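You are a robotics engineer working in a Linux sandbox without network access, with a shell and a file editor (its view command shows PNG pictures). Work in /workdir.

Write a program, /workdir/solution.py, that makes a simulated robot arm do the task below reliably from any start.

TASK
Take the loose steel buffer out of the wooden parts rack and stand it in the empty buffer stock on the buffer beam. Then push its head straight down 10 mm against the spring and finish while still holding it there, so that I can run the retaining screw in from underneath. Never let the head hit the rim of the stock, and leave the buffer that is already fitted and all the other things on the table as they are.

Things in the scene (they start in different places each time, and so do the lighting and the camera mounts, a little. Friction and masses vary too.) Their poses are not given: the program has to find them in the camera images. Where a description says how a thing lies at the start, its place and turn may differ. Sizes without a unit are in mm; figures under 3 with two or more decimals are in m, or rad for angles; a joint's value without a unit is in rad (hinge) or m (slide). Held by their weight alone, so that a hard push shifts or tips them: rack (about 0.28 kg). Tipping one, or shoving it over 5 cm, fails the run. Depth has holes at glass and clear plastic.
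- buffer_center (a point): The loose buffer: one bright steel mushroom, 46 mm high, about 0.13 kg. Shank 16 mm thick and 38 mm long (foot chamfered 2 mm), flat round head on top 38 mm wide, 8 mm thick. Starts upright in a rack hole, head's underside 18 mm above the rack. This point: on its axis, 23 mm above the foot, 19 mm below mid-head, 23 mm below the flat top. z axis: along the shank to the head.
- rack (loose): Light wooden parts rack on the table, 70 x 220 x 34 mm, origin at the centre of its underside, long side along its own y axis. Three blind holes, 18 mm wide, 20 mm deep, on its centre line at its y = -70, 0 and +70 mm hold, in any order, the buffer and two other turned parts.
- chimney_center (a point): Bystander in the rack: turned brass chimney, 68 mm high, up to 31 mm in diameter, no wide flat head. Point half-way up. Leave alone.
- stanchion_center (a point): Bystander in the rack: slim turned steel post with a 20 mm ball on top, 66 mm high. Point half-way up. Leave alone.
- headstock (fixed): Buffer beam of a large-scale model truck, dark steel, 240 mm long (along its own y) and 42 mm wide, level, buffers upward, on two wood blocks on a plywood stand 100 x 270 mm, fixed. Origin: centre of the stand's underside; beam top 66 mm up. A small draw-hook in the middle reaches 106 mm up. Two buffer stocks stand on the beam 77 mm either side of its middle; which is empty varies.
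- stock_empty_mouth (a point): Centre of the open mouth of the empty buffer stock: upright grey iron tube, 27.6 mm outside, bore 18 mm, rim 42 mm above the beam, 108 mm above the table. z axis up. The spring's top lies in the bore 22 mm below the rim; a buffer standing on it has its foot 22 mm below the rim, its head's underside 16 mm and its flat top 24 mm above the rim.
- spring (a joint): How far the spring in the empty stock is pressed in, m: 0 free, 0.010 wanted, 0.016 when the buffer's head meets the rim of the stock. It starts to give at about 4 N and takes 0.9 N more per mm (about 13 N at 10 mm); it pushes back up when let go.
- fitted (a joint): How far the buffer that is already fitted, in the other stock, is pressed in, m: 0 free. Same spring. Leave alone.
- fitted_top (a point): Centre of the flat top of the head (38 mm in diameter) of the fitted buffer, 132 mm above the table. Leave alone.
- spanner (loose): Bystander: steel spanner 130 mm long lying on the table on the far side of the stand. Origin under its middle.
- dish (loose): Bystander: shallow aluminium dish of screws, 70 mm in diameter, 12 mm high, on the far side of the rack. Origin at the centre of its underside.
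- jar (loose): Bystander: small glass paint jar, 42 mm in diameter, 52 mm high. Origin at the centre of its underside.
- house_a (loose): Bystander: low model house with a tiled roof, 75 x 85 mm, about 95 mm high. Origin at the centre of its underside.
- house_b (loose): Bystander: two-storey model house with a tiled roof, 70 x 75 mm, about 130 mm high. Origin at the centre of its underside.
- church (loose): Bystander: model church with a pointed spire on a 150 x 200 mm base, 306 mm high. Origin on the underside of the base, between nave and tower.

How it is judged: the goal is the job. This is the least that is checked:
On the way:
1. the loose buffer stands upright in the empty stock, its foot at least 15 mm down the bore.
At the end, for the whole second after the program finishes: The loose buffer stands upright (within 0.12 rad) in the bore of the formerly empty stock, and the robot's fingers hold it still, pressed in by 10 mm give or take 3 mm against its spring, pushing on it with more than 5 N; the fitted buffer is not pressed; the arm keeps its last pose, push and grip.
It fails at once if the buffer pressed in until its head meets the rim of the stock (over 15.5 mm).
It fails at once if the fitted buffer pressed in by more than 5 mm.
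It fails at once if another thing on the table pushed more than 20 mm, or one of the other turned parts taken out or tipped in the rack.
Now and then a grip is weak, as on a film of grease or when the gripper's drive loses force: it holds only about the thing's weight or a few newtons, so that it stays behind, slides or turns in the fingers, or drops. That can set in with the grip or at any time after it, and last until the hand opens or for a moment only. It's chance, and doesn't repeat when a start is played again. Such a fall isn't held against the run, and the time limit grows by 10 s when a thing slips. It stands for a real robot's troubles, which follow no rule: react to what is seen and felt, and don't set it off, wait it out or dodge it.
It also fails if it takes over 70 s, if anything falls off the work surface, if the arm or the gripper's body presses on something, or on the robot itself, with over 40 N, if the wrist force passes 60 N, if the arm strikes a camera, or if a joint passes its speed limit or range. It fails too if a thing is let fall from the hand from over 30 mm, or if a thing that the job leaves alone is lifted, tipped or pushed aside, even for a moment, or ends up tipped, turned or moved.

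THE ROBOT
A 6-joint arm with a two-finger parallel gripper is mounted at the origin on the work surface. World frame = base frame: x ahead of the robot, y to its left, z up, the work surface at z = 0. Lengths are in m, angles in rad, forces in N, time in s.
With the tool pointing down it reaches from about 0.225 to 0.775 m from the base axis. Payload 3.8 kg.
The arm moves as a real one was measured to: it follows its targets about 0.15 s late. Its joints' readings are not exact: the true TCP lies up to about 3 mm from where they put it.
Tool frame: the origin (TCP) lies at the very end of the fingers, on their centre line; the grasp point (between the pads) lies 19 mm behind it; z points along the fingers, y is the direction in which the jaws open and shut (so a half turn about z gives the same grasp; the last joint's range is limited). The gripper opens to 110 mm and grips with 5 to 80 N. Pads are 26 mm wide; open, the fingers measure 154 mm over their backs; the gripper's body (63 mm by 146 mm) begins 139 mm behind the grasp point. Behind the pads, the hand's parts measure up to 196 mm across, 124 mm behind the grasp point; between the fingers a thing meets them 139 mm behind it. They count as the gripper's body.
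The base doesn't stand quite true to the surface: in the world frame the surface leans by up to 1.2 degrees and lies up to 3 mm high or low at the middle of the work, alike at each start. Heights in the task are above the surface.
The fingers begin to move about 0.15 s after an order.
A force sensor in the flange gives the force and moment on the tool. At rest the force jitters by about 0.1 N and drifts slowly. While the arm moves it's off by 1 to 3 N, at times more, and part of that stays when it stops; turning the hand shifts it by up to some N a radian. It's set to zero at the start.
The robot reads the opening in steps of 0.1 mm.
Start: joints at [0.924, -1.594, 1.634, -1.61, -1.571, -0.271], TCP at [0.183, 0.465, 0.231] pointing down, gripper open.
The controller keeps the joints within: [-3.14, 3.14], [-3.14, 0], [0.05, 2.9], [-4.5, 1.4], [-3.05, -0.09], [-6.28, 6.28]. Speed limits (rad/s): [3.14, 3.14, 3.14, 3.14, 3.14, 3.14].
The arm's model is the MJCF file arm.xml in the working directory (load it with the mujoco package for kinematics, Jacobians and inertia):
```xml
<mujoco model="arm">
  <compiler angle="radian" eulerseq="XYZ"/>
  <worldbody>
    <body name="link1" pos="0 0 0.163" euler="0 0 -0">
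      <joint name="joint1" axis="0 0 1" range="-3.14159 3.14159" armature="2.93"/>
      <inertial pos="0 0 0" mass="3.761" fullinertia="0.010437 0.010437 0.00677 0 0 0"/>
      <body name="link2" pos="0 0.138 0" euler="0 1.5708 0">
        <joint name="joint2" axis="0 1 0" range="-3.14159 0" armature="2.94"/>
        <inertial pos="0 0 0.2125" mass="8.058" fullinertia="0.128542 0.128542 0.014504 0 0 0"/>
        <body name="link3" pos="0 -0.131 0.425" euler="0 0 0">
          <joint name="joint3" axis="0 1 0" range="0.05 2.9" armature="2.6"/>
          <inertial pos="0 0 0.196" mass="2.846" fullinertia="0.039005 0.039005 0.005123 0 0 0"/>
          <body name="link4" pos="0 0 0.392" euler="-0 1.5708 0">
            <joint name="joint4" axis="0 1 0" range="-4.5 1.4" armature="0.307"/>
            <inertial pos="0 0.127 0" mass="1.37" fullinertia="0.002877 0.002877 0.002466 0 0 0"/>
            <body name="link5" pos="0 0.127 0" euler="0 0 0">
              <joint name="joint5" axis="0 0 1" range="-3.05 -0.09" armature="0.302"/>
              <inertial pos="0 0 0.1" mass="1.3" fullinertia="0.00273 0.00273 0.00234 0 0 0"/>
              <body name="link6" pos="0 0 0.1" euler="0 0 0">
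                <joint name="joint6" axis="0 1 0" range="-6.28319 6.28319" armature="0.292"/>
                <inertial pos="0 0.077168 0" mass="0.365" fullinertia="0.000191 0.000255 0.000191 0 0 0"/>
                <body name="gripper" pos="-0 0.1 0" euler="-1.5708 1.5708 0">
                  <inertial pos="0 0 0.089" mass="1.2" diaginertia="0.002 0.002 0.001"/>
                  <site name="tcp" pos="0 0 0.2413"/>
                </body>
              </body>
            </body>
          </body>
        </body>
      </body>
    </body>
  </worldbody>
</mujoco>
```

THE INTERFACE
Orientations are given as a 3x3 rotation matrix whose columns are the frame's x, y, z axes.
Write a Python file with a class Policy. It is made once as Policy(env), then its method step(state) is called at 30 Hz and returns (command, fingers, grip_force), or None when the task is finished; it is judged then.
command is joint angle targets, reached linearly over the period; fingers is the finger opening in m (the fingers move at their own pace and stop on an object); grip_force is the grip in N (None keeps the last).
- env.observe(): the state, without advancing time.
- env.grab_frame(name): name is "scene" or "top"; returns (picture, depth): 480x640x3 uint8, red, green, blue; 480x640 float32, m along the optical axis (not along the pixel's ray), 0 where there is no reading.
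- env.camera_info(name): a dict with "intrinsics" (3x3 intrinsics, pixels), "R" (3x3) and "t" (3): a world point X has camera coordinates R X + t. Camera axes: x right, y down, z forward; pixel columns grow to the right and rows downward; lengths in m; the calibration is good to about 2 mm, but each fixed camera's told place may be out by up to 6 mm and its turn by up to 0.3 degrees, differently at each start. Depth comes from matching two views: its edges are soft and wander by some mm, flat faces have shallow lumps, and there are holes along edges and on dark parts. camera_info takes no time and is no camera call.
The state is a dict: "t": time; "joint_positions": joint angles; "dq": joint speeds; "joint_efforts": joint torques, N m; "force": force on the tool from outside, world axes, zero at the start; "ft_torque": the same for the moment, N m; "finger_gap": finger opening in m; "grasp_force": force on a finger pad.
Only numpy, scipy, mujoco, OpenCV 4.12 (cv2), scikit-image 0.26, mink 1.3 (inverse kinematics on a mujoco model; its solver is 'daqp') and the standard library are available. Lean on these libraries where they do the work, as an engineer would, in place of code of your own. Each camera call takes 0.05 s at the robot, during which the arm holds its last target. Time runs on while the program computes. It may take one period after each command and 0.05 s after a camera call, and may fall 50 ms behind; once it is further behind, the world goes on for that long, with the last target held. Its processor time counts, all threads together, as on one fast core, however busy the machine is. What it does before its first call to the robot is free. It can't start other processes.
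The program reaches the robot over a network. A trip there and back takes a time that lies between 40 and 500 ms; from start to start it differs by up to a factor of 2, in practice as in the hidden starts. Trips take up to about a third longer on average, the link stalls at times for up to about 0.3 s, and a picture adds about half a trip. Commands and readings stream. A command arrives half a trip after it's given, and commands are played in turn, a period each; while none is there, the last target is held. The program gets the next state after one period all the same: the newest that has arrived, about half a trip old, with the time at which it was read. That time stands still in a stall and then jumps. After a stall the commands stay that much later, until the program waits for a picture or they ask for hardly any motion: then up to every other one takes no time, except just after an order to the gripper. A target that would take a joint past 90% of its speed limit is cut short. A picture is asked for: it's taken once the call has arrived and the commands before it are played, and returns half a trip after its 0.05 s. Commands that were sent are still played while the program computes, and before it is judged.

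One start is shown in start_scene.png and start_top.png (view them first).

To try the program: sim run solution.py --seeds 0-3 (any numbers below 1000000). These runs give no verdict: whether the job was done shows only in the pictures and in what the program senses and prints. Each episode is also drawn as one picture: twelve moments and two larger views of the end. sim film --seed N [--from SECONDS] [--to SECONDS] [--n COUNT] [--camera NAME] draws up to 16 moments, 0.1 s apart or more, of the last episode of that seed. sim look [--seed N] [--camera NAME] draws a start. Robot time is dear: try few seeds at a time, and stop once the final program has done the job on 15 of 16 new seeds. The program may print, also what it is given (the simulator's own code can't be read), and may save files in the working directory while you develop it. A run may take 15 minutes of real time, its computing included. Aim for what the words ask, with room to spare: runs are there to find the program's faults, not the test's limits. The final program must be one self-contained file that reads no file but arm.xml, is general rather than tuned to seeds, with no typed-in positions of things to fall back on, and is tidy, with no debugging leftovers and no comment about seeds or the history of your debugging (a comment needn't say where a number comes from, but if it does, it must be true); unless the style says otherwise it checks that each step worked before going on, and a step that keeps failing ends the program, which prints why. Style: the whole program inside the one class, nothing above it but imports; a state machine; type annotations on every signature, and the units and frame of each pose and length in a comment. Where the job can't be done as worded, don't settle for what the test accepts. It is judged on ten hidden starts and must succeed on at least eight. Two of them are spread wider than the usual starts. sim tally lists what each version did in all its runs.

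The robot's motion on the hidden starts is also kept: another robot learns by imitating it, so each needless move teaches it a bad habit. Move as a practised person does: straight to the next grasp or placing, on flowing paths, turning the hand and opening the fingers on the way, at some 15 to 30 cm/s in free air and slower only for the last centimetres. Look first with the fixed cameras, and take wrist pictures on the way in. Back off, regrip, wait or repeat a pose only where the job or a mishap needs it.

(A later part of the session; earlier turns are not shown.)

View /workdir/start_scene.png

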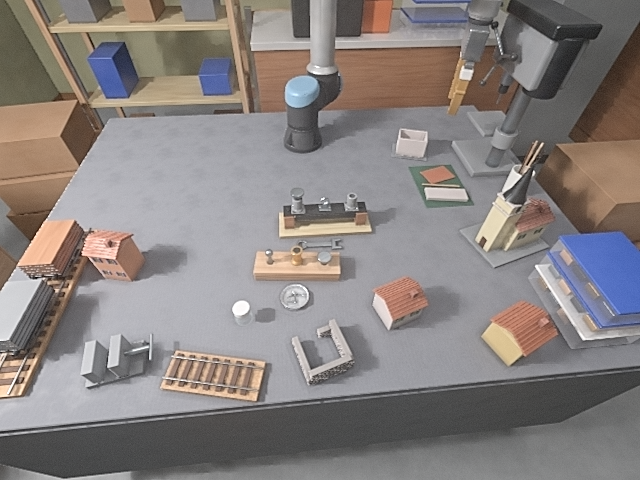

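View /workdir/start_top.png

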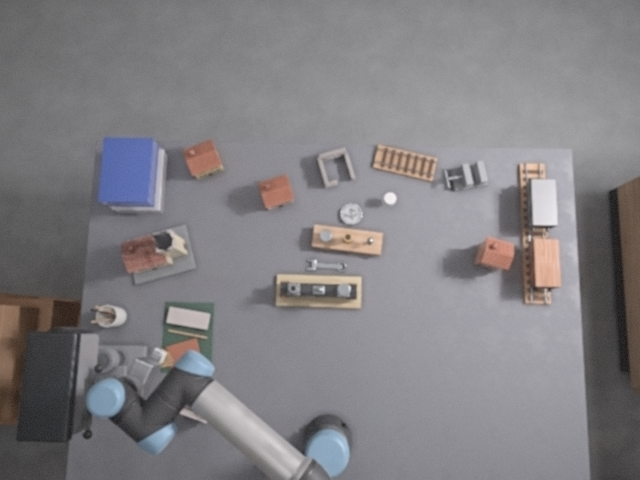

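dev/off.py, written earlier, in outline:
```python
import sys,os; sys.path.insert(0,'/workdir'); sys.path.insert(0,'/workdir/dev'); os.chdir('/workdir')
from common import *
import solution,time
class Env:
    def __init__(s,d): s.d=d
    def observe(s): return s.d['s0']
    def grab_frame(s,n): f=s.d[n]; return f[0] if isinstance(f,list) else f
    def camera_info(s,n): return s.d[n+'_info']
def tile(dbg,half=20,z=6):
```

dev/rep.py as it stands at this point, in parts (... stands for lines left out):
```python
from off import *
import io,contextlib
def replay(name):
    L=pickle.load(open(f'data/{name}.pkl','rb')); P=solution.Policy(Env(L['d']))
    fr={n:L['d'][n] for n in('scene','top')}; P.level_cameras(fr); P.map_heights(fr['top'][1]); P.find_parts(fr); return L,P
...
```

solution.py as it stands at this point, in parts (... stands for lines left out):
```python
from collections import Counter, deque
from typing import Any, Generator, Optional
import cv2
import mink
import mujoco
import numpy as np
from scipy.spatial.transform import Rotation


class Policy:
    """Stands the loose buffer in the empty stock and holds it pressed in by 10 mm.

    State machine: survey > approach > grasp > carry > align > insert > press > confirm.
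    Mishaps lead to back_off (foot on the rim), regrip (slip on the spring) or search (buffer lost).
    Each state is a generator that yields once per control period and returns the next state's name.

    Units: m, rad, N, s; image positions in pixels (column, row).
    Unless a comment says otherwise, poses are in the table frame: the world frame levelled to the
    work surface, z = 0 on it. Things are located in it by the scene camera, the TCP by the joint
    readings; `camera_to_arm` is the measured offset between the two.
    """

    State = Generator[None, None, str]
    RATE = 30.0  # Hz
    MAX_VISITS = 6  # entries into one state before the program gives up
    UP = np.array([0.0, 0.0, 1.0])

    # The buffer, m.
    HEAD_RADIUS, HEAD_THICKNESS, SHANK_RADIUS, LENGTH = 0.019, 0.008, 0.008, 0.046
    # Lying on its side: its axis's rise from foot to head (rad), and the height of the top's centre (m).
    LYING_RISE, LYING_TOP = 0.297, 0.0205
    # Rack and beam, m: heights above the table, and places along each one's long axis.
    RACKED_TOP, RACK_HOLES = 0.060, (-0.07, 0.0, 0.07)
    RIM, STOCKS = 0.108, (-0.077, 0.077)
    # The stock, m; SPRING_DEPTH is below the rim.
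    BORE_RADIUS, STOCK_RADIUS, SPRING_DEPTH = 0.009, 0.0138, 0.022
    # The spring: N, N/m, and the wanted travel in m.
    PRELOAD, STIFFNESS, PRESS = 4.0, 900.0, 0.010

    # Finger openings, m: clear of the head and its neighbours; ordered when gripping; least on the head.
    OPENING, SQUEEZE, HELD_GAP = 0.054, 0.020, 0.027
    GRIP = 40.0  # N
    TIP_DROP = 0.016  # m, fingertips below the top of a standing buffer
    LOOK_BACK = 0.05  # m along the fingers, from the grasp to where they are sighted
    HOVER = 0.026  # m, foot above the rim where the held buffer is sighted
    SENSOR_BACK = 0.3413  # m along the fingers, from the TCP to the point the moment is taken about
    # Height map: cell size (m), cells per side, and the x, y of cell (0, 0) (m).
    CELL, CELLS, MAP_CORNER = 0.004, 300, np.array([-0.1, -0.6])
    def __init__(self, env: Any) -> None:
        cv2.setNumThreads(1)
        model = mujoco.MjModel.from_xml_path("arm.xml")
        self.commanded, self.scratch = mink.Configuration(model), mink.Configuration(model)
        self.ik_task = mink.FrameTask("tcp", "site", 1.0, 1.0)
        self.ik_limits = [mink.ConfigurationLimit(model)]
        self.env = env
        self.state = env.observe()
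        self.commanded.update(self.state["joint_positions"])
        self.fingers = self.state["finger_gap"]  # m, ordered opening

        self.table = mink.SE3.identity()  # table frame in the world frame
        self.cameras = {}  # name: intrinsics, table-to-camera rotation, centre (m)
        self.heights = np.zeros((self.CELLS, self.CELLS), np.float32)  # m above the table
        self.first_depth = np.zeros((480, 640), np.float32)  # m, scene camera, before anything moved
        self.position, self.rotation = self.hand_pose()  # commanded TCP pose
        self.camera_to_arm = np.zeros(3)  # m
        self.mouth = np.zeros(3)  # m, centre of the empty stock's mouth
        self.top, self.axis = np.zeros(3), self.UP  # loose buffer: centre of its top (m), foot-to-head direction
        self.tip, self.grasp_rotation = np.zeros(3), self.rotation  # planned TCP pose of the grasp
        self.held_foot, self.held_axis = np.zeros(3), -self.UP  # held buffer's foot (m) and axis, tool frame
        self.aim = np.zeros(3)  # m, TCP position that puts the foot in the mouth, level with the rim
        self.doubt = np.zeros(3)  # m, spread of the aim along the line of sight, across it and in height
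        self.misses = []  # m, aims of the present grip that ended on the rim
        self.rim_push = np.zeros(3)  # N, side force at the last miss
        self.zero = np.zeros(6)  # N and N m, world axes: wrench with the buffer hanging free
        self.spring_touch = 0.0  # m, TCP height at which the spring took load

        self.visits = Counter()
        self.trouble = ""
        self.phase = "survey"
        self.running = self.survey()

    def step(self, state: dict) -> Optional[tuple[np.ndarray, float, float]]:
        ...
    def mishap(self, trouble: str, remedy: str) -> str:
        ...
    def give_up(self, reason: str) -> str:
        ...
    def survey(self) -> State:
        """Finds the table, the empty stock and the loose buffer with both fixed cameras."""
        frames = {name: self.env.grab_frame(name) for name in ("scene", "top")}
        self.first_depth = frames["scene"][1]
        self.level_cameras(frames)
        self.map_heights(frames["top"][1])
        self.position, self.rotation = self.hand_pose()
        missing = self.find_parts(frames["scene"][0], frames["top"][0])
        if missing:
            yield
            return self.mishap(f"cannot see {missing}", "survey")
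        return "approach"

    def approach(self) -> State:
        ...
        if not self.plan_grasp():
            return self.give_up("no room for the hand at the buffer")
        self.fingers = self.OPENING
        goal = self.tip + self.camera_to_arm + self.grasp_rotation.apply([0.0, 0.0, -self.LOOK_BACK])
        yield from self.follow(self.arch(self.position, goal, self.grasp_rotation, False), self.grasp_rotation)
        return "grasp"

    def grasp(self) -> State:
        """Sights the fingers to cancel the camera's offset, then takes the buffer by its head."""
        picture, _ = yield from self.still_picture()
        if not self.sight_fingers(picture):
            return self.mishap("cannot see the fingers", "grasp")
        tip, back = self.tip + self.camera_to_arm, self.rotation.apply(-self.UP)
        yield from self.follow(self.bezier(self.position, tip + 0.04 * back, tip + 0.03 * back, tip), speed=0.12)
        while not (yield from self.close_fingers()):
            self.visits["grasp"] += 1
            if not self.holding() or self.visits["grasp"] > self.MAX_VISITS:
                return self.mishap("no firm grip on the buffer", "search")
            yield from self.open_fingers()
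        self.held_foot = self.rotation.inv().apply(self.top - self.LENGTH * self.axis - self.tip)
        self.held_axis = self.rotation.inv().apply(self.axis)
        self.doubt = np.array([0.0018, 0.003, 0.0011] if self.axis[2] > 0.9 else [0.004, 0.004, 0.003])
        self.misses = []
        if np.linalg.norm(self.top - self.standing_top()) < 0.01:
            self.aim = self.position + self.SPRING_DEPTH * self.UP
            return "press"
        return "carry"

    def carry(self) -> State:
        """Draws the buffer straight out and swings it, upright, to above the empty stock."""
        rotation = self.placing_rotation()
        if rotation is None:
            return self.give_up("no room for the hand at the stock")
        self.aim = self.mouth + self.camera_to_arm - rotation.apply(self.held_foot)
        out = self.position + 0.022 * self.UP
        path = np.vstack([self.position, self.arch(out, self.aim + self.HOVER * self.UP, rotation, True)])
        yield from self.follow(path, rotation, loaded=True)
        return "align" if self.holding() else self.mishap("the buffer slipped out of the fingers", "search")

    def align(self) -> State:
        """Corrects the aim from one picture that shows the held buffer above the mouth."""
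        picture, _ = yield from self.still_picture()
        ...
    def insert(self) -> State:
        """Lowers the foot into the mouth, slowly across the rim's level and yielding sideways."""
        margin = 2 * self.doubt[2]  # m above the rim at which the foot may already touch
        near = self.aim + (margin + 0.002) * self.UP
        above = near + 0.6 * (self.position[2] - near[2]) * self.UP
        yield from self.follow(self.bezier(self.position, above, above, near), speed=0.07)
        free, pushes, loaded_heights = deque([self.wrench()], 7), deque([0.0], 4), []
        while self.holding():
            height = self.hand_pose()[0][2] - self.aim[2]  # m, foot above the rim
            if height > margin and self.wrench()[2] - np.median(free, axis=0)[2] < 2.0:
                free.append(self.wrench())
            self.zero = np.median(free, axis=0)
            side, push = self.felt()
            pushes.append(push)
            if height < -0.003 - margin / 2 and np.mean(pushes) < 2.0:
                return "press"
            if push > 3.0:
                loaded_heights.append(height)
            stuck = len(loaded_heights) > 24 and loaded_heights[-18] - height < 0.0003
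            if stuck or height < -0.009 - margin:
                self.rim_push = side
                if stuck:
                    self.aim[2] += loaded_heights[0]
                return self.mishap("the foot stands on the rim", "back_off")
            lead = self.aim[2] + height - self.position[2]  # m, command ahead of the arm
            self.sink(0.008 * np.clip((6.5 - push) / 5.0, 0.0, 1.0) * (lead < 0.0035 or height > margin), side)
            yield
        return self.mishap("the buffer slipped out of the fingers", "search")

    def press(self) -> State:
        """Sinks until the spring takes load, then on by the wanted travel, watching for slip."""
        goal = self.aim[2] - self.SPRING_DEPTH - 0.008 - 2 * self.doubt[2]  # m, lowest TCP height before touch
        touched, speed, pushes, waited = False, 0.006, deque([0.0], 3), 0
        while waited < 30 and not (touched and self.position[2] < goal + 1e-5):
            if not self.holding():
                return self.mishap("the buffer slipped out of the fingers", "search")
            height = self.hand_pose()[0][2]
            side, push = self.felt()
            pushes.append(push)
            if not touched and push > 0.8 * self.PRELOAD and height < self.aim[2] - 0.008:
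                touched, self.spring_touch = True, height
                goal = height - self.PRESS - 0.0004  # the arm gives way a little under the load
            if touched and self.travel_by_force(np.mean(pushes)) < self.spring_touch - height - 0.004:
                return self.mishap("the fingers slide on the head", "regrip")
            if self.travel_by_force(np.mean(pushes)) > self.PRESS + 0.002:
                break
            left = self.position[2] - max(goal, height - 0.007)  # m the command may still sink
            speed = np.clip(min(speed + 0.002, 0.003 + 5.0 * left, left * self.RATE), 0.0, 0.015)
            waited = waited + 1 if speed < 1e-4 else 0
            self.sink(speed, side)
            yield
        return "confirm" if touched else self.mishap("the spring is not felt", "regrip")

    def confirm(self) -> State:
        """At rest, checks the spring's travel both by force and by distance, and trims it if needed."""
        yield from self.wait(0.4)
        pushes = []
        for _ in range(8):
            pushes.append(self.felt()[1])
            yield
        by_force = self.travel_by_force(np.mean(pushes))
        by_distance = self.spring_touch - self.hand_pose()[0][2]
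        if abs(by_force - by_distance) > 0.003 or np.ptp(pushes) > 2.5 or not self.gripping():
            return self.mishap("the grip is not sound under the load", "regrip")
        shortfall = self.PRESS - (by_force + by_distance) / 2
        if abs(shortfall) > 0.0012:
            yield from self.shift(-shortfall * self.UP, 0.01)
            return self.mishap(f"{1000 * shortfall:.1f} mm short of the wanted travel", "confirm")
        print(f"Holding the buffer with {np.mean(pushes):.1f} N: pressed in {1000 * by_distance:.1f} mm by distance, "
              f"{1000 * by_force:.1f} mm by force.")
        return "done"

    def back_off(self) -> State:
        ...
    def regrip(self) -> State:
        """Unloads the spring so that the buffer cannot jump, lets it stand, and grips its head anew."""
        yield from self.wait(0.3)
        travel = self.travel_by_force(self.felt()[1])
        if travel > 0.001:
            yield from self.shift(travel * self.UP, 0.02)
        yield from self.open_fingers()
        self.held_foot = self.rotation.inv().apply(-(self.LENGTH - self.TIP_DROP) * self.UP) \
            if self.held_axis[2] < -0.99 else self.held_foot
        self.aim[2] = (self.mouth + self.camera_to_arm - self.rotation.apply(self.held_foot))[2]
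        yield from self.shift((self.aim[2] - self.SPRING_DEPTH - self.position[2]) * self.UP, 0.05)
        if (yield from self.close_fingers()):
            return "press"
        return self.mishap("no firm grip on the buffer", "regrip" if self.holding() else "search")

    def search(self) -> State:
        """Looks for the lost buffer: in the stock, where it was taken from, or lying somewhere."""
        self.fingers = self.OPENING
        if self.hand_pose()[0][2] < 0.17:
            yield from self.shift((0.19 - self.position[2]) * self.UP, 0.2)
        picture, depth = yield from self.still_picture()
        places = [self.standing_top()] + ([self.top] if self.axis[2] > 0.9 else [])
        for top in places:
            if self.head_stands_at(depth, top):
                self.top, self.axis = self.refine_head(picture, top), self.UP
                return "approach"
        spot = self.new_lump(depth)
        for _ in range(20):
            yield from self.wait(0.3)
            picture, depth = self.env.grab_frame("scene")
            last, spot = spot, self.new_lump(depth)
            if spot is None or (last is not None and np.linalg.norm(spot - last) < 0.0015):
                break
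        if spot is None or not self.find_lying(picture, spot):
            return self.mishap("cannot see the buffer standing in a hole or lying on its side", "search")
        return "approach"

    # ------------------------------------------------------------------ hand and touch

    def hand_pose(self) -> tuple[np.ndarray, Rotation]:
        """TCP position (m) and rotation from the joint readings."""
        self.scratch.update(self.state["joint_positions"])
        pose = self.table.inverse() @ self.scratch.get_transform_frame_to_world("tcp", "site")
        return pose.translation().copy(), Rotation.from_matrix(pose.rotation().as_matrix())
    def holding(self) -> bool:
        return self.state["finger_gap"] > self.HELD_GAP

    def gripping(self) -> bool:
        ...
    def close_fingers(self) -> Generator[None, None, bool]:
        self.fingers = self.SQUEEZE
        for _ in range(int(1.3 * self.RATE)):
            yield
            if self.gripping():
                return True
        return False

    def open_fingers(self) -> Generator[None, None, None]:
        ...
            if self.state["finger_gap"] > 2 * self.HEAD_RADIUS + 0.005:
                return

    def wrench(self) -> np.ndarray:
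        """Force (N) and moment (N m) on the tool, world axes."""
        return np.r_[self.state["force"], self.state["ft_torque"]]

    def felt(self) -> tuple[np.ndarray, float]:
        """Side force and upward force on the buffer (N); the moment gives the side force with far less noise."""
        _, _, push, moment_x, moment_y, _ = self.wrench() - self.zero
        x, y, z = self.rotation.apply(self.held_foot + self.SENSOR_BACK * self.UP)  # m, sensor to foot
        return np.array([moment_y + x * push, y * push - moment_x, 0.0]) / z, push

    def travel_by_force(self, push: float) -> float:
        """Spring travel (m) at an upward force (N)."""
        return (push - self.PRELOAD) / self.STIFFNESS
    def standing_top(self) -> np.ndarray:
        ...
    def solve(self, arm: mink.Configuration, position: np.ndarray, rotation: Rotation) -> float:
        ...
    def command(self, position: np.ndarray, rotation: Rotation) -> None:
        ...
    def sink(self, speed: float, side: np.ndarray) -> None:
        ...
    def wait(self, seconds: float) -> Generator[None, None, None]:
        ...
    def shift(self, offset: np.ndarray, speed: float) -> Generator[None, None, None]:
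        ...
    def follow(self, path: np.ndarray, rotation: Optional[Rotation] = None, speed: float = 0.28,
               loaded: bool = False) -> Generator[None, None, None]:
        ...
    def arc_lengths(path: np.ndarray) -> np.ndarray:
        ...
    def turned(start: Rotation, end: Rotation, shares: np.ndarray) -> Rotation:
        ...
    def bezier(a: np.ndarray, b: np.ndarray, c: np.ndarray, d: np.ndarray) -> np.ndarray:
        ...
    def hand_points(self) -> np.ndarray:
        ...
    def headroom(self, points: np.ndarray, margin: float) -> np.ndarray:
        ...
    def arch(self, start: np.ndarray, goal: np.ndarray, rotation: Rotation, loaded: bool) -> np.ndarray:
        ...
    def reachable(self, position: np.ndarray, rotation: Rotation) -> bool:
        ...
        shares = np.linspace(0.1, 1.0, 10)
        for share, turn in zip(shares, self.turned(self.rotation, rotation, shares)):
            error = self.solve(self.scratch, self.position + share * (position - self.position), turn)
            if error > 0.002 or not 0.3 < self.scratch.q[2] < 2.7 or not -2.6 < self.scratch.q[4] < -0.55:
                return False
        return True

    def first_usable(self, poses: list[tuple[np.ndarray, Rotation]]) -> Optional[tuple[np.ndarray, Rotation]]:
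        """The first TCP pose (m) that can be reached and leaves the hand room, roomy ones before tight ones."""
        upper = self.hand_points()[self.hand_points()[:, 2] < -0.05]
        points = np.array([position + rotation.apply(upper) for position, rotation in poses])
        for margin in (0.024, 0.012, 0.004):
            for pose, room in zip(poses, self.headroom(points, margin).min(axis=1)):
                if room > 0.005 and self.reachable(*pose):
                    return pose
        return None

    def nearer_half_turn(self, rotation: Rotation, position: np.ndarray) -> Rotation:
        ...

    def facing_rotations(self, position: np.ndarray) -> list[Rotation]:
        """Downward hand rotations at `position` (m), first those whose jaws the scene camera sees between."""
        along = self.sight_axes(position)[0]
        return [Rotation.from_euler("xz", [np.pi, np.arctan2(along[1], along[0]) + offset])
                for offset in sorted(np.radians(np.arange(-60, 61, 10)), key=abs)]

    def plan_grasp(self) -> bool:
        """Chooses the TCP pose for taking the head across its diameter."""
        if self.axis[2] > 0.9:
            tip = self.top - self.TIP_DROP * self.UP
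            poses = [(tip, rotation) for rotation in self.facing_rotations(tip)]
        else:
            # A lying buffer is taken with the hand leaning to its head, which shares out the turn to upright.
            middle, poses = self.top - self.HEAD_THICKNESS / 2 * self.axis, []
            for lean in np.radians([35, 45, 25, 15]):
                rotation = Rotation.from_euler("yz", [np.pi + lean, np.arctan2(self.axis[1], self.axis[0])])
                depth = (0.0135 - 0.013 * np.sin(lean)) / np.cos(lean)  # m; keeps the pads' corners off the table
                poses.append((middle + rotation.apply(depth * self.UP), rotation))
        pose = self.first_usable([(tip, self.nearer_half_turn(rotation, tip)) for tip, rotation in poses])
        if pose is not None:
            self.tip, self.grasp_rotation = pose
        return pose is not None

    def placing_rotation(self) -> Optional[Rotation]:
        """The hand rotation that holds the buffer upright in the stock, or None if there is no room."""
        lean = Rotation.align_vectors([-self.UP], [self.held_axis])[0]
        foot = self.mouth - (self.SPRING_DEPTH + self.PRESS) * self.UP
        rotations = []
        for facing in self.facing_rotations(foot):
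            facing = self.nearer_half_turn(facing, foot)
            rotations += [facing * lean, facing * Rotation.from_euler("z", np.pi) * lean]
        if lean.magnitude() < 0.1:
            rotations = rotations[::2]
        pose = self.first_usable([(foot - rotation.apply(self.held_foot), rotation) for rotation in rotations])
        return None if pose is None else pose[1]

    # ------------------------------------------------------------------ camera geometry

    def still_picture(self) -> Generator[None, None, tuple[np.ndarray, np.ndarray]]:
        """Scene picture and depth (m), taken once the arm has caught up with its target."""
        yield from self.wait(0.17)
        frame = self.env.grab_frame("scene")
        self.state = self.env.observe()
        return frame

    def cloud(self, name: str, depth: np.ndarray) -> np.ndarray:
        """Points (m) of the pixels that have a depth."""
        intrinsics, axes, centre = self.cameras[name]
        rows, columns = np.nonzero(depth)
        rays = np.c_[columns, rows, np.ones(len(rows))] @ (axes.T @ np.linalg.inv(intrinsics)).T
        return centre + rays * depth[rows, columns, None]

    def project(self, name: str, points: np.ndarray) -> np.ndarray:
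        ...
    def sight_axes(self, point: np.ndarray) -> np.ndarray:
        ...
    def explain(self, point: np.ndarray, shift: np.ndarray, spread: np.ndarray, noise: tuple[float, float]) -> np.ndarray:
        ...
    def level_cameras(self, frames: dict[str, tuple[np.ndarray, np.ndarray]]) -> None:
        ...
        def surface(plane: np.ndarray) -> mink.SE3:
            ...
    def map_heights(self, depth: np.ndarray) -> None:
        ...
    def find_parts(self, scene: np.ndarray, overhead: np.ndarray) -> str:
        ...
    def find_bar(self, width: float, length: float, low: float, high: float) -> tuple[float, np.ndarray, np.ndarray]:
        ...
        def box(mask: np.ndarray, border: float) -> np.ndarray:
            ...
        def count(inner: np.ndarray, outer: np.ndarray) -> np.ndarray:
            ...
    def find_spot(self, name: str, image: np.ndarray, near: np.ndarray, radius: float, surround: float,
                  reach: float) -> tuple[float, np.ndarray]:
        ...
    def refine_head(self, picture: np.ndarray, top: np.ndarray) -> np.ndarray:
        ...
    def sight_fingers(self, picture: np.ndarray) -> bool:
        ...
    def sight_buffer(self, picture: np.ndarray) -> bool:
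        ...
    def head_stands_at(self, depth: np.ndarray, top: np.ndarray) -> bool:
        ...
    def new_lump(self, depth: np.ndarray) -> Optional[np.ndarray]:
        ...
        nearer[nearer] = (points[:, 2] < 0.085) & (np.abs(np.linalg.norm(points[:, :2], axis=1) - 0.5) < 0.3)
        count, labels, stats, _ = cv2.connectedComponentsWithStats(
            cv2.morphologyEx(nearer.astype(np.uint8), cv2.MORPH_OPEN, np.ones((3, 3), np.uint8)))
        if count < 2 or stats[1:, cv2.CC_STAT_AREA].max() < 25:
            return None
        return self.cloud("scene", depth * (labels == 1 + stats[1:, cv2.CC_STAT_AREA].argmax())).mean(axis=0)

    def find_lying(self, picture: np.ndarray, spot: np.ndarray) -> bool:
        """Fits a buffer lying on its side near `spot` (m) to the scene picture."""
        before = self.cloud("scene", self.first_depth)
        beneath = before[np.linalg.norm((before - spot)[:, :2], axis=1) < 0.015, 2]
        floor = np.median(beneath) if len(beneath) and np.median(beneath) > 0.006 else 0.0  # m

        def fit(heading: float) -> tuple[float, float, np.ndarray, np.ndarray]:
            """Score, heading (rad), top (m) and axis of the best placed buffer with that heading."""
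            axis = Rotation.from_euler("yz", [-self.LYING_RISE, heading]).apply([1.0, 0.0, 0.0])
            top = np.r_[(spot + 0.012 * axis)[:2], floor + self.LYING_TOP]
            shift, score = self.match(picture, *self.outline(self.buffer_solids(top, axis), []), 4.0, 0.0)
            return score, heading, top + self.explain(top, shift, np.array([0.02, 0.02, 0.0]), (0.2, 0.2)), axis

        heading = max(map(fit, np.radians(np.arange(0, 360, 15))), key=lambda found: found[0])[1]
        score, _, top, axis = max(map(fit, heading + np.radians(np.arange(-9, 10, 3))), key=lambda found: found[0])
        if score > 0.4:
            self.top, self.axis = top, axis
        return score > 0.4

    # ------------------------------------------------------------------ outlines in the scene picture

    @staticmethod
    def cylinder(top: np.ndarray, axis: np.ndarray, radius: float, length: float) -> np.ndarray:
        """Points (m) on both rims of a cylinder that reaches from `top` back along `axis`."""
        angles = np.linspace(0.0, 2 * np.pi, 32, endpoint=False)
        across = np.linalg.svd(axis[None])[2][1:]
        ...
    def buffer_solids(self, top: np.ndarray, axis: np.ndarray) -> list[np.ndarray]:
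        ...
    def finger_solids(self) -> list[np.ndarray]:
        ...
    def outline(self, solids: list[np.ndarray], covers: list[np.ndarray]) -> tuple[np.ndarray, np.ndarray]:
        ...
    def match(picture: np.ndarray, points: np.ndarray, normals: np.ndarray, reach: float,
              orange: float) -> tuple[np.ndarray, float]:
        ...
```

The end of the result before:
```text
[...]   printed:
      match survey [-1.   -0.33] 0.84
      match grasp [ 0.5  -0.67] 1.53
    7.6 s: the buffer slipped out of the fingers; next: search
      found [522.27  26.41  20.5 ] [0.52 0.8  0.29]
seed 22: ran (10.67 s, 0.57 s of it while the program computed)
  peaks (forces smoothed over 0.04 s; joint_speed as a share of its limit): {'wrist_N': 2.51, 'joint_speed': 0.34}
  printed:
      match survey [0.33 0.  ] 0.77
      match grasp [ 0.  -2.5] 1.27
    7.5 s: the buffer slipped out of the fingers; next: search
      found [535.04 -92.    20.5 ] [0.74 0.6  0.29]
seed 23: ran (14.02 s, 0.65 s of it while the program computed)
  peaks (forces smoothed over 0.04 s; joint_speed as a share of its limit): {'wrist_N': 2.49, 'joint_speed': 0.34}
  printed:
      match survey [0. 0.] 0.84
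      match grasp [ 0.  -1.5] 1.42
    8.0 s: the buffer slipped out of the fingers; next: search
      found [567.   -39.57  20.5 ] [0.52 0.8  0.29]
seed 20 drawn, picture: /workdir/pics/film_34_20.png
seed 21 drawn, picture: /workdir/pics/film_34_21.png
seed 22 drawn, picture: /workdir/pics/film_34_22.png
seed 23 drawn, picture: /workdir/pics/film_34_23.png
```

```bash
cd /workdir; cat > dev/ly.py <<'E'
from off import *
def replay(name):
    L=pickle.load(open(f'data/{name}.pkl','rb')); P=solution.Policy(Env(L['d'])); fr={n:L['d'][n] for n in('scene','top')}
    P.first_depth=fr['scene'][1]; P.level_cameras(fr); P.map_heights(fr['top'][1]); P.find_parts(fr['scene'][0],fr['top'][0]); return L,P
if __name__=='__main__':
  T=[]
  for name in sys.argv[1:]:
    L,P=replay(name); ps=[p for p in L['pics'] if p['ph']=='search']
    for p in ps: s=P.new_lump(p['f'][1]); print(name,round(p['st']['t'],1),None if s is None else s*1e3)
    for im,dep in (ps[-1]['f'],L['end']['scene']):
        sc=[]; m=P.match
        P.match=lambda *a:(lambda r:(sc.append(r[1]),r)[1])(m(*a))
        P.find_lying(im,P.new_lump(dep)); del P.match; print(np.round(np.array(sc)*100).astype(int),P.top*1e3,np.degrees(np.arctan2(P.axis[1],P.axis[0])).round())
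        T.append(tile((im,P.outline(P.buffer_solids(P.top,P.axis),[])[0],0,max(sc)),22,9))
  sheet(T,4)
E
python dev/ly.py d20 d21 d22 d23
```

View /tmp/a.png

```text
d20 7.9 [522.2 -76.2  23.2]
d20 8.5 [520.1 -76.7  23. ]
d20 9.2 [523.1 -77.1  22.9]
d20 9.8 [521.5 -76.3  24.6]
d20 10.5 [525.4 -76.9  23. ]
d20 11.1 [524.9 -76.9  25.1]
d20 11.8 [526.1 -76.1  24.3]
d20 12.4 [526.2 -76.6  23.8]
[61 54 48 47 54 50 43 43 47 41 38 40 40 40 44 43 49 52 48 44 46 43 47 52 54 57 61 61 59 58 56] [543.3 -75.5  20.5] -3.0
[63 55 49 48 54 52 46 43 48 40 37 40 40 40 44 43 47 50 47 43 46 43 48 53 55 59 62 63 59 59 56] [542.7 -75.2  20.5] 0.0
d21 8.1 [518.1  12.9  19.6]
d21 8.6 [517.5  12.   19.3]
[39 43 48 58 69 52 48 44 37 33 35 39 41 41 43 37 36 39 43 39 40 40 42 42 64 68 70 69 65 61 58] [522.3  26.4  20.5] 57.0
[39 42 46 57 68 52 48 44 39 35 33 37 42 41 43 37 36 37 42 39 41 40 41 41 63 68 70 68 64 61 58] [522.3  26.8  20.5] 57.0
d22 8.1 [ 538.6 -110.9   18.6]
d22 8.7 [ 537.9 -110.8   19.9]
[40 44 46 51 49 45 42 40 36 34 39 44 42 38 36 38 38 39 42 43 48 44 46 39 51 52 52 51 50 51 51] [535.  -92.   20.5] 39.0
[46 49 48 48 51 67 65 57 48 39 38 39 38 39 38 39 39 39 42 45 49 44 47 46 59 61 65 67 66 63 63] [ 542.9 -117.8   20.5] 75.0
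d23 8.6 [559.7 -45.9  19.9]
d23 9.1 [559.7 -49.   19.9]
d23 9.7 [556.3 -48.9  18.4]
d23 10.2 [559.4 -51.2  18.3]
d23 10.9 [560.4 -52.9  19. ]
d23 11.5 [558.2 -49.7  18.9]
d23 12.0 [557.5 -50.4  18.4]
[43 37 41 48 55 45 40 38 35 34 33 38 42 45 44 38 39 36 39 36 37 41 47 42 55 54 57 55 53 49 45] [567.  -39.6  20.5] 57.0
[42 39 41 49 56 44 41 37 34 33 31 35 39 38 42 37 40 35 39 36 37 38 39 42 56 55 56 56 53 48 45] [567.1 -39.6  20.5] 57.0
```

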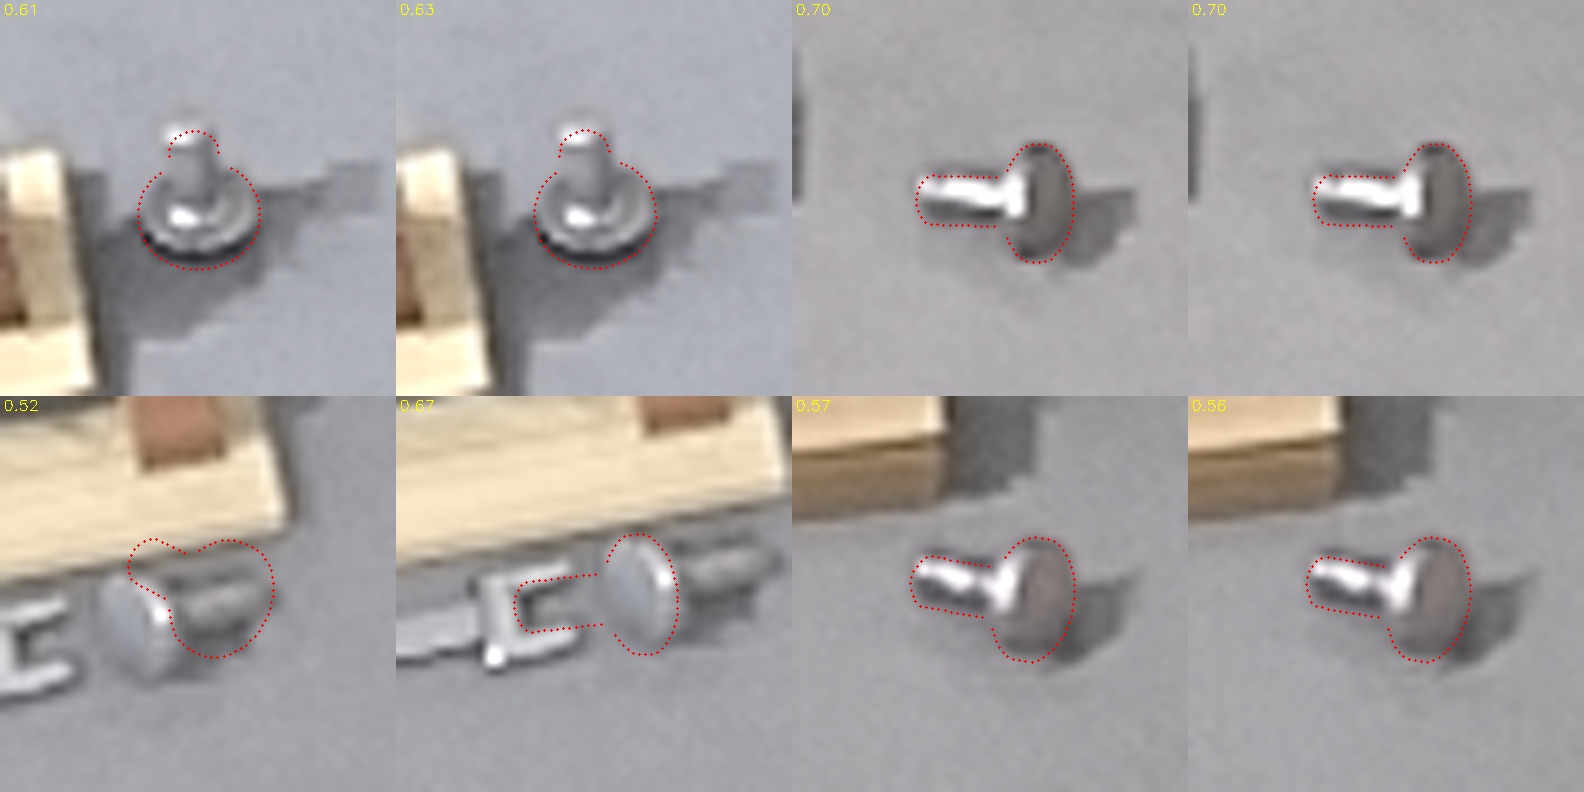

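```bash
cd /workdir; cat > dev/ly2.py <<'E'
from ly import *
from scipy.spatial.transform import Rotation
T=[]
for name in sys.argv[1:]:
    L,P=replay(name); ps=[p['f'] for p in L['pics'] if p['ph']=='search'][:3]+[L['end']['scene']]
    first=L['d']['scene'][0].astype(np.float32)
    for k,(im,dep) in enumerate(ps):
        spot=P.new_lump(dep); ch=im-first; R=[]
        px=P.project('scene',spot)
        for hd in list(range(0,360,15))+[None]:
            axis=Rotation.from_euler("yz", [-P.LYING_RISE, np.radians(hd)]).apply([1.0, 0.0, 0.0]) if hd is not None else -P.UP
            top=np.r_[spot[:2],.0205 if hd is not None else 0]
            mid=top-.012*axis; top=top+P.explain(mid,px-P.project('scene',mid),np.array([.05,.05,0]),(.1,.1))
            o=P.outline(P.buffer_solids(top,axis),[]); sh,sc=P.match(ch,*o,2.5,0); R.append((sc,hd,o[0],sh))
        b=max(R,key=lambda r:r[0]); print(name,[round(r[0]*100) for r in R],b[1],b[3])
        mv=0
        if k:
            u,v=px.astype(int); d=cv2.GaussianBlur(cv2.cvtColor(im,7).astype(np.float32)-cv2.cvtColor(ps[k-1][0],7),(0,0),1)[v-12:v+12,u-12:u+12]; print('   move',np.ptp(d).round(1))
        if k in(0,len(ps)-1): T.append(tile((np.clip(ch+128,0,255).astype(np.uint8),b[2],b[3],b[0]),22,9))
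sheet(T,4)
E
python dev/ly2.py d20 d21 d22 d23
```

View /tmp/a.png

```text
d20 [62, 56, 49, 43, 41, 39, 38, 44, 44, 38, 35, 32, 34, 36, 36, 39, 47, 51, 41, 38, 41, 41, 49, 53, 61] 0 [1.  2.2]
d20 [61, 56, 47, 43, 39, 39, 37, 42, 45, 36, 36, 32, 36, 35, 36, 39, 48, 51, 38, 36, 37, 40, 49, 53, 58] 0 [1.2 2.5]
   move 7.9
d20 [59, 55, 50, 43, 42, 39, 38, 45, 45, 37, 35, 32, 36, 35, 36, 39, 48, 51, 41, 36, 40, 41, 48, 51, 60] None [1.3 2.2]
   move 4.6
d20 [62, 56, 49, 43, 42, 43, 42, 45, 46, 37, 37, 33, 34, 35, 37, 43, 47, 51, 41, 41, 41, 43, 49, 53, 61] 0 [0.7 1.5]
   move 4.2
d21 [40, 40, 48, 58, 67, 51, 46, 35, 34, 33, 34, 34, 39, 41, 41, 36, 36, 36, 31, 33, 39, 39, 40, 40, 32] 60 [ 1.3 -0.3]
d21 [41, 43, 48, 58, 67, 51, 47, 35, 35, 34, 37, 34, 39, 41, 40, 36, 36, 36, 32, 34, 41, 40, 42, 41, 34] 60 [ 1.7 -0.3]
   move 26.1
d21 [41, 40, 47, 58, 67, 52, 49, 41, 36, 35, 34, 31, 39, 39, 42, 36, 36, 34, 33, 35, 39, 38, 40, 41, 34] 60 [1.  0.2]
   move 5.0
d22 [32, 37, 39, 43, 40, 29, 27, 27, 29, 35, 32, 31, 31, 28, 28, 31, 32, 32, 38, 41, 50, 42, 37, 33, 31] 300 [-1.3  0.7]
d22 [32, 35, 39, 44, 38, 29, 27, 28, 28, 34, 31, 29, 29, 26, 25, 29, 33, 30, 37, 39, 46, 42, 36, 32, 31] 300 [-1.   1.3]
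   move 27.2
d22 [33, 35, 37, 35, 28, 26, 30, 29, 28, 27, 30, 30, 28, 26, 28, 29, 31, 34, 39, 40, 48, 43, 37, 32, 30] 300 [1.3 0. ]
   move 6.6
d23 [45, 38, 41, 49, 54, 44, 40, 35, 32, 31, 31, 30, 33, 34, 34, 34, 34, 31, 35, 35, 31, 34, 35, 43, 38] 60 [-1.2  1. ]
d23 [36, 35, 39, 49, 56, 45, 42, 35, 32, 30, 32, 29, 34, 34, 37, 35, 35, 30, 32, 34, 31, 37, 36, 43, 31] 60 [0.  0.8]
   move 6.4
d23 [37, 35, 40, 51, 55, 45, 42, 38, 32, 30, 31, 30, 34, 35, 38, 35, 34, 30, 31, 32, 30, 39, 36, 40, 33] 60 [0.2 1.3]
   move 3.5
d23 [34, 35, 39, 49, 56, 45, 42, 33, 32, 30, 31, 29, 34, 35, 36, 35, 34, 32, 33, 37, 32, 39, 35, 42, 32] 60 [0.3 0.2]
   move 3.1
```

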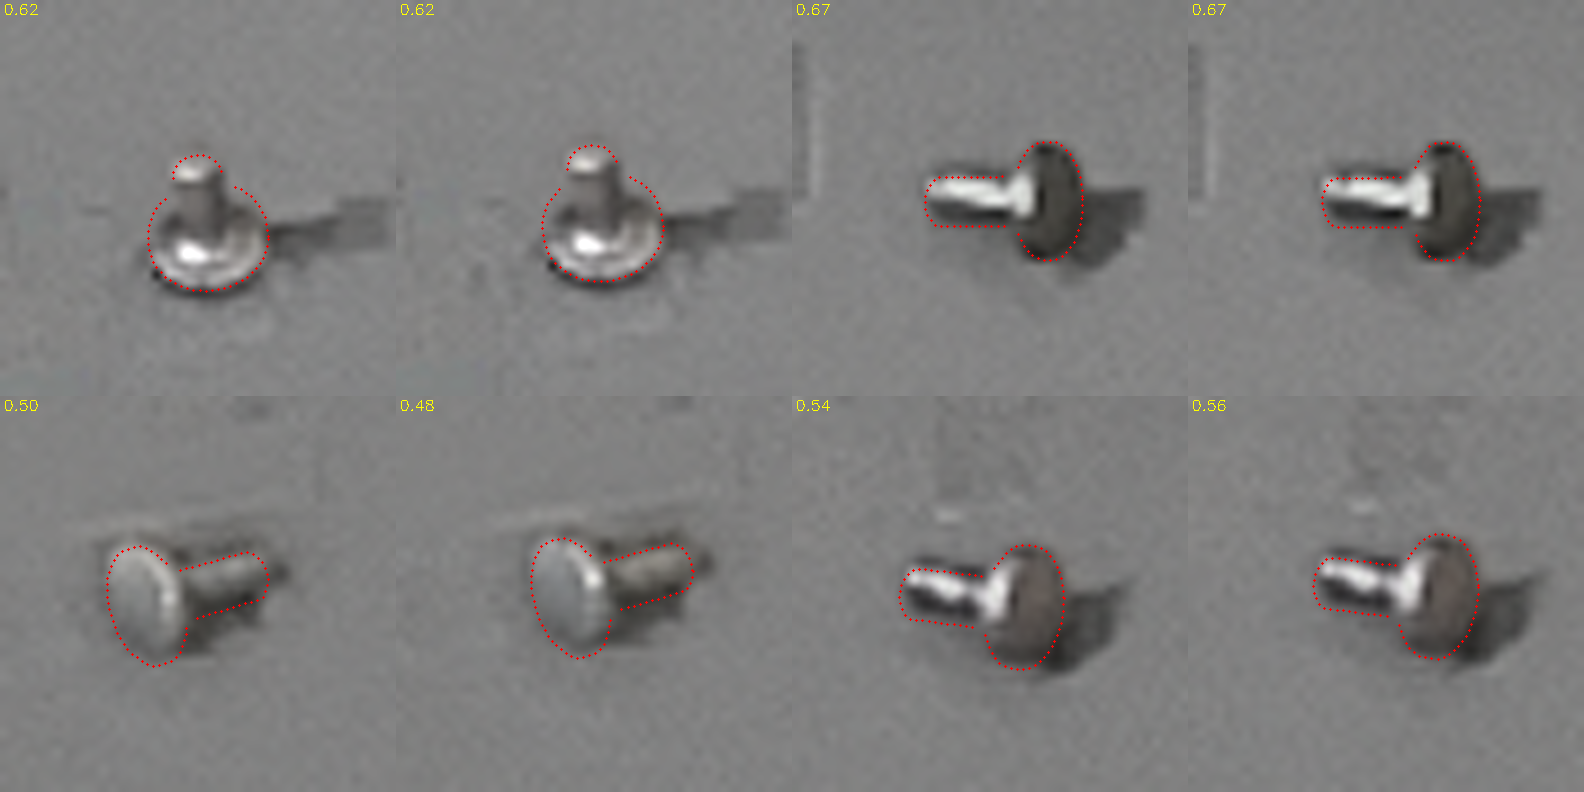

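```bash
cd /workdir; python - <<'E'
s=open('solution.py').read()
def rep(a,b):
    global s
    assert s.count(a)==1,(s.count(a),a); s=s.replace(a,b)
def block(a,b,new):
    global s
    i=s.index(a); j=s.index(b,i); s=s[:i]+new+s[j:]
rep('''    Mishaps lead to back_off (foot on the rim), regrip (slip on the spring) or search (buffer lost).
''','''    Mishaps lead to back_off (foot on the rim), regrip (slip on the spring), search (buffer lost)
    and lay_down (buffer found standing on its head).
''')
rep('''    # The buffer, m.
    HEAD_RADIUS, HEAD_THICKNESS, SHANK_RADIUS, LENGTH = 0.019, 0.008, 0.008, 0.046
''','''    # The buffer: sizes in m, weight in N.
    HEAD_RADIUS, HEAD_THICKNESS, SHANK_RADIUS, LENGTH, WEIGHT = 0.019, 0.008, 0.008, 0.046, 1.3
''')
rep('''    # Finger openings, m: clear of the head and its neighbours; ordered when gripping; least on the head.
    OPENING, SQUEEZE, HELD_GAP = 0.054, 0.020, 0.027
''','''    OPENING = 0.054  # m between the fingers: clear of the head, and of its neighbours in the rack
''')
rep('''    HOVER =''','''    TIP_OVER = Rotation.from_euler("y", -1.46)  # tool frame: the turn that lays a head-down buffer on its side
    HOVER =''')
rep('''        self.first_depth = np.zeros((480, 640), np.float32)  # m, scene camera, before anything moved
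''','''        self.first_picture, self.first_depth = np.zeros(0), np.zeros(0)  # scene camera before anything moved; depth in m
''')
rep('''        self.held_foot, self.held_axis = np.zeros(3), -self.UP ''','''        self.width = 2 * self.HEAD_RADIUS  # m, diameter of the part to be gripped
        self.held_foot, self.held_axis = np.zeros(3), -self.UP ''')
rep('''self.first_depth = frames["scene"][1]''','''self.first_picture, self.first_depth = frames["scene"]''')
block('    def grasp(self)','    def carry(self)','''    def grasp(self) -> State:
        """Sights the fingers to cancel the camera's offset, then goes in and takes the buffer."""
        upright = self.axis[2] > 0.9
        in_stock = np.linalg.norm(self.top - self.standing_top()) < 0.01
        if upright:
            picture, _ = yield from self.still_picture()
            if not self.sight_fingers(picture):
                return self.mishap("cannot see the fingers", "grasp")
        tip, back = self.tip + self.camera_to_arm, self.rotation.apply(-self.UP)
        near = tip if upright else tip + 0.014 * back
        yield from self.follow(self.bezier(self.position, tip + 0.04 * back, tip + 0.03 * back, near), speed=0.12)
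        if not upright:
            yield from self.feel_in(tip)
        if in_stock:
            self.zero = (yield from self.rest_wrench()) - np.r_[self.WEIGHT * self.UP, np.zeros(3)]
        while not (yield from self.close_fingers()):
            self.visits["grasp"] += 1
            if not self.holding() or self.visits["grasp"] > self.MAX_VISITS:
                return self.mishap("no firm grip on the buffer", "search")
            yield from self.open_fingers()
        foot = self.top - self.LENGTH * self.axis + self.camera_to_arm
        self.held_foot, self.held_axis = self.rotation.inv().apply([foot - self.position, self.axis])
        self.doubt = np.array([0.0018, 0.003, 0.0011] if upright else [0.004, 0.004, 0.003])
        self.misses = []
        if in_stock:
            self.aim = self.position + self.SPRING_DEPTH * self.UP
            return "press"
        return "lay_down" if self.axis[2] < -0.9 else "carry"

''')
block('        yield from self.wait(0.4)\n        pushes = []','        shortfall =','''        push = self.felt((yield from self.rest_wrench()))[1]
        by_force = self.travel_by_force(push)
        by_distance = self.spring_touch - self.hand_pose()[0][2]
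        if abs(by_force - by_distance) > 0.003 or abs(self.felt(self.wrench())[1] - push) > 2.0 or not self.gripping():
            return self.mishap("the grip is not sound under the load", "regrip")
''')
rep("{np.mean(pushes):.1f} N","{push:.1f} N")
s=s.replace("self.felt()","self.felt(self.wrench())")
block('        yield from self.wait(0.3)\n        travel =','        self.aim[2] = (self.mouth','''        travel = self.travel_by_force(self.felt((yield from self.rest_wrench()))[1])
        if travel > 0.001:
            yield from self.shift(travel * self.UP, 0.02)
        yield from self.open_fingers()
''')
block('        spot = self.new_lump(depth)\n','    # ------------------------------------------------------------------ hand and touch','''        for _ in range(25):  # let it roll to rest
            spot, earlier = self.new_lump(depth), picture
            yield from self.wait(0.2)
            picture, depth = self.env.grab_frame("scene")
            if spot is None or not self.moved(earlier, picture, spot):
                break
        if not self.find_fallen(picture, depth):
            return self.mishap("cannot make out the lost buffer", "search")
        return "approach"

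    def lay_down(self) -> State:
        """Turns a buffer that stood on its head onto its side, from where one grasp can set it upright."""
        rotation = self.rotation * self.TIP_OVER
        held_top = self.held_foot + self.LENGTH * self.held_axis
        goal = self.top + self.camera_to_arm + (self.HEAD_RADIUS + 0.005) * self.UP - rotation.apply(held_top)
        lift = 0.05 * self.UP
        yield from self.follow(self.bezier(self.position, self.position + lift, goal + lift, goal), rotation, loaded=True)
        yield from self.open_fingers()
        return "search"

''')
rep('''> self.HELD_GAP''','''> self.width - 0.011  # the soft pads give about 5 mm''')
rep('''self.fingers = self.SQUEEZE''','''self.fingers = max(self.width - 0.018, 0.0)''')
rep('''    def felt(self) -> tuple[np.ndarray, float]:
        """Side force and upward force on the buffer (N); the moment gives the side force with far less noise."""
        _, _, push, moment_x, moment_y, _ = self.wrench() - self.zero
''','''    def rest_wrench(self) -> Generator[None, None, np.ndarray]:
        """The wrench, averaged once the arm has come to rest."""
        yield from self.wait(0.4)
        samples = []
        for _ in range(7):
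            samples.append(self.wrench())
            yield
        return np.mean(samples, axis=0)

    def feel_in(self, goal: np.ndarray) -> Generator[None, None, None]:
        """Creeps to the TCP position `goal` (m), but stays just clear of anything the fingertips meet."""
        free = (yield from self.rest_wrench())[2]
        path = np.linspace(self.position, goal, int(np.linalg.norm(goal - self.position) / 0.01 * self.RATE) + 2)
        for point in np.vstack([path, np.tile(goal, (9, 1))]):
            self.command(point, self.rotation)
            yield
            if self.wrench()[2] - free > 3.0:
                yield from self.shift(self.hand_pose()[0] + 0.001 * self.UP - self.position, 0.03)
                return

    def felt(self, wrench: np.ndarray) -> tuple[np.ndarray, float]:
        """Side force and upward force on the buffer (N); the moment gives the side force with far less noise."""
        _, _, push, moment_x, moment_y, _ = wrench - self.zero
''')
rep('''    def first_usable(self, poses: list[tuple[np.ndarray, Rotation]]) -> Optional[tuple[np.ndarray, Rotation]]:
        """The first TCP pose (m) that can be reached and leaves the hand room, roomy ones before tight ones."""
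        upper = self.hand_points()[self.hand_points()[:, 2] < -0.05]
''','''    def first_usable(self, poses: list[tuple[np.ndarray, Rotation]], tips: float) -> Optional[tuple[np.ndarray, Rotation]]:
        """The first TCP pose (m) that can be reached and leaves the hand room, roomy ones before tight ones.

        The fingers' last `tips` (m) are not checked: they have to go in close.
        """
        if not poses:
            return None
        upper = self.hand_points()[self.hand_points()[:, 2] < -tips]
''')
block('    def plan_grasp(self)','    # ------------------------------------------------------------------ camera geometry','''    def plan_grasp(self) -> bool:
        """Chooses the TCP pose for the grasp: across the head, or across the shank if the head is down."""
        def leaning(point: np.ndarray, depth: float, lean: float, heading: float) -> tuple[np.ndarray, Rotation]:
            """TCP pose `depth` (m) past `point` (m), the hand leaning over (rad) towards `heading` (rad)."""
            rotation = Rotation.from_euler("yz", [np.pi + lean, heading])
            return point + rotation.apply(depth * self.UP), rotation

        self.width = 2 * self.HEAD_RADIUS
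        if self.axis[2] > 0.9:
            tip = self.top - self.TIP_DROP * self.UP
            pose = self.first_usable([(tip, self.nearer_half_turn(r, tip)) for r in self.facing_rotations(tip)], 0.05)
        elif self.axis[2] < -0.9:
            self.width = 2 * self.SHANK_RADIUS
            poses = [leaning(self.top - 0.032 * self.axis, 0.006, self.TIP_OVER.magnitude() / 2, heading)
                     for heading in np.radians(np.arange(0, 360, 20))]
            poses.sort(key=lambda pose: (pose[1] * self.rotation.inv()).magnitude())
            pose = self.first_usable([(tip, r) for tip, r in poses
                                      if self.first_usable([(tip - 0.008 * self.UP, r * self.TIP_OVER)], 0.01)], 0.01)
        else:
            # Leaning to the head's side shares the turn to upright between the grasp and the placing.
            # The depth keeps the corners of the pads about 6 mm off the table.
            poses = [leaning(self.top - self.HEAD_THICKNESS / 2 * self.axis, (0.0135 - 0.013 * np.sin(lean)) / np.cos(lean),
                             lean, np.arctan2(self.axis[1], self.axis[0])) for lean in np.radians([35, 45, 25, 15])]
            pose = self.first_usable([(tip, self.nearer_half_turn(r, tip)) for tip, r in poses], 0.01)
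        if pose is not None:
            self.tip, self.grasp_rotation = pose
        return pose is not None

    def placing_rotation(self) -> Optional[Rotation]:
        """The hand rotation that holds the buffer upright in the stock, or None if there is no room."""
        lean = Rotation.align_vectors([-self.UP], [self.held_axis])[0]
        foot = self.mouth - (self.SPRING_DEPTH + self.PRESS) * self.UP
        if lean.magnitude() < 0.1:
            rotations = [self.nearer_half_turn(facing, foot) * lean for facing in self.facing_rotations(foot)]
        else:  # a hand that leans away from the scene camera does not hide the buffer
            rotations = [facing * Rotation.from_euler("z", half) * lean
                         for facing in self.facing_rotations(foot) for half in (0.0, np.pi)]
            rotations.sort(key=lambda rotation: rotation.apply(self.UP) @ self.sight_axes(foot)[0] > 0.0)
        pose = self.first_usable([(foot - rotation.apply(self.held_foot), rotation) for rotation in rotations], 0.05)
        return None if pose is None else pose[1]

''')
block('    def find_lying(self','    # ------------------------------------------------------------------ outlines','''    def moved(self, earlier: np.ndarray, picture: np.ndarray, spot: np.ndarray) -> bool:
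        """Whether two scene pictures differ around `spot` (m)."""
        change = cv2.cvtColor(picture.astype(np.float32) - earlier, cv2.COLOR_RGB2GRAY)
        around = cv2.getRectSubPix(cv2.GaussianBlur(change, (0, 0), 1.0), (24, 24), self.project("scene", spot).tolist())
        return np.ptp(around) > 14.0

    def find_fallen(self, picture: np.ndarray, depth: np.ndarray) -> bool:
        """Fits a buffer on its side or on its head to what has changed in the scene picture and depth (m)."""
        spot = self.new_lump(depth)
        if spot is None:
            return False
        change = picture.astype(np.float32) - self.first_picture
        before, now = self.cloud("scene", self.first_depth), self.cloud("scene", depth)
        beneath = before[np.linalg.norm((before - spot)[:, :2], axis=1) < 0.015, 2]
        floor = np.median(beneath) if len(beneath) and np.median(beneath) > 0.006 else 0.0  # m
        now = now[np.linalg.norm(now - spot, axis=1) < 0.08]

        def fit(axis: np.ndarray) -> tuple[float, np.ndarray, np.ndarray]:
            """Score, top (m) and axis of the best placed buffer with that axis."""
            top = np.r_[spot[:2], floor + (self.LYING_TOP if axis[2] > 0.0 else 0.0)]
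            level, middle = np.array([0.05, 0.05, 0.0]), top - 0.012 * axis
            top += self.explain(middle, self.project("scene", spot) - self.project("scene", middle), level, (0.1, 0.1))
            shift, score = self.match(change, *self.outline(self.buffer_solids(top, axis), []), 3.0, 0.0)
            top += self.explain(top, shift, level, (0.1, 0.1))
            # Silhouettes can be alike, so the heights of both ends have to agree with the depth as well.
            ends = top - np.outer([0.004, 0.038], axis)
            seen = now[cdist(self.project("scene", ends), self.project("scene", now)).argmin(axis=1)]
            return score - 8.0 * np.mean(np.abs(seen[:, 2] - ends[:, 2] - 0.003)), top, axis

        def on_side(degrees: np.ndarray) -> np.ndarray:
            return Rotation.from_euler("z", degrees, True).apply([np.cos(self.LYING_RISE), 0.0, np.sin(self.LYING_RISE)])

        x, y, _ = max(map(fit, on_side(np.arange(0, 360, 15))), key=lambda found: found[0])[2]
        axes = np.vstack([on_side(np.degrees(np.arctan2(y, x)) + np.arange(-9, 10, 3)), -self.UP])
        score, top, axis = max(map(fit, axes), key=lambda found: found[0])
        if score > 0.3:
            self.top, self.axis = top, axis
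        return score > 0.3

''')
rep("from scipy.spatial.transform","from scipy.spatial.distance import cdist\nfrom scipy.spatial.transform")
open('solution.py','w').write(s)
t=open('dev/log_tail.py').read().replace('s.felt()','s.felt(s.wrench())'); open('dev/log_tail.py','w').write(t)
t=open('dev/ly.py').read().replace("P.first_depth=fr['scene'][1]","P.first_picture,P.first_depth=fr['scene']"); t=t[:t.index("if __name__")]+'''
if __name__=='__main__':
  for name in sys.argv[1:]:
    L,P=replay(name); ps=[p['f'] for p in L['pics'] if p['ph']=='search'][-2:]+[L['end']['scene']]
    for im,dep in ps:
        t=time.process_time(); print(name,P.find_fallen(im,dep),P.top*1e3,(P.axis*100),round(time.process_time()-t,2))
    s=L['st'][-1]; P.commanded.update(s['q']); P.state=s; P.position,P.rotation=P.hand_pose(); t=time.process_time()
    print(P.plan_grasp(),P.tip*1e3,P.grasp_rotation.apply(P.UP),round(time.process_time()-t,2))
'''; open('dev/ly.py','w').write(t)
E
python dev/ly.py d20 d21 d22 d23
```

```text
d20 True [522.6 -74.2   0. ] [  -0.   -0. -100.] 0.72
d20 True [522.5 -74.1   0. ] [  -0.   -0. -100.] 0.6
d20 True [522.3 -74.1   0. ] [  -0.   -0. -100.] 0.61
True [518.6 -75.5  27.5] [-0.6 -0.2 -0.7] 0.1
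d21 True [523.   26.5  20.5] [52.1 80.2 29.3] 0.61
d21 True [522.3  26.7  20.5] [52.1 80.2 29.3] 0.61
d21 True [522.2  27.1  20.5] [52.1 80.2 29.3] 0.62
True [518.1  20.8  11.3] [-0.2 -0.4 -0.9] 0.01
d22 True [ 543.9 -125.    20.5] [ 43.4 -85.2  29.3] 0.62
d22 True [ 543.4 -125.3   20.5] [ 38.9 -87.4  29.3] 0.67
d22 True [ 544.9 -125.2   20.5] [ 43.4 -85.2  29.3] 0.72
True [ 541.2 -118.    13.3] [-0.3  0.5 -0.8] 0.01
d23 True [566.3 -39.1  20.5] [47.8 82.8 29.3] 0.62
d23 True [566.4 -40.2  20.5] [60.2 74.3 29.3] 0.67
d23 True [565.6 -39.3  20.5] [47.8 82.8 29.3] 0.66
True [561.6 -46.3  13.3] [-0.3 -0.5 -0.8] 0.01
```

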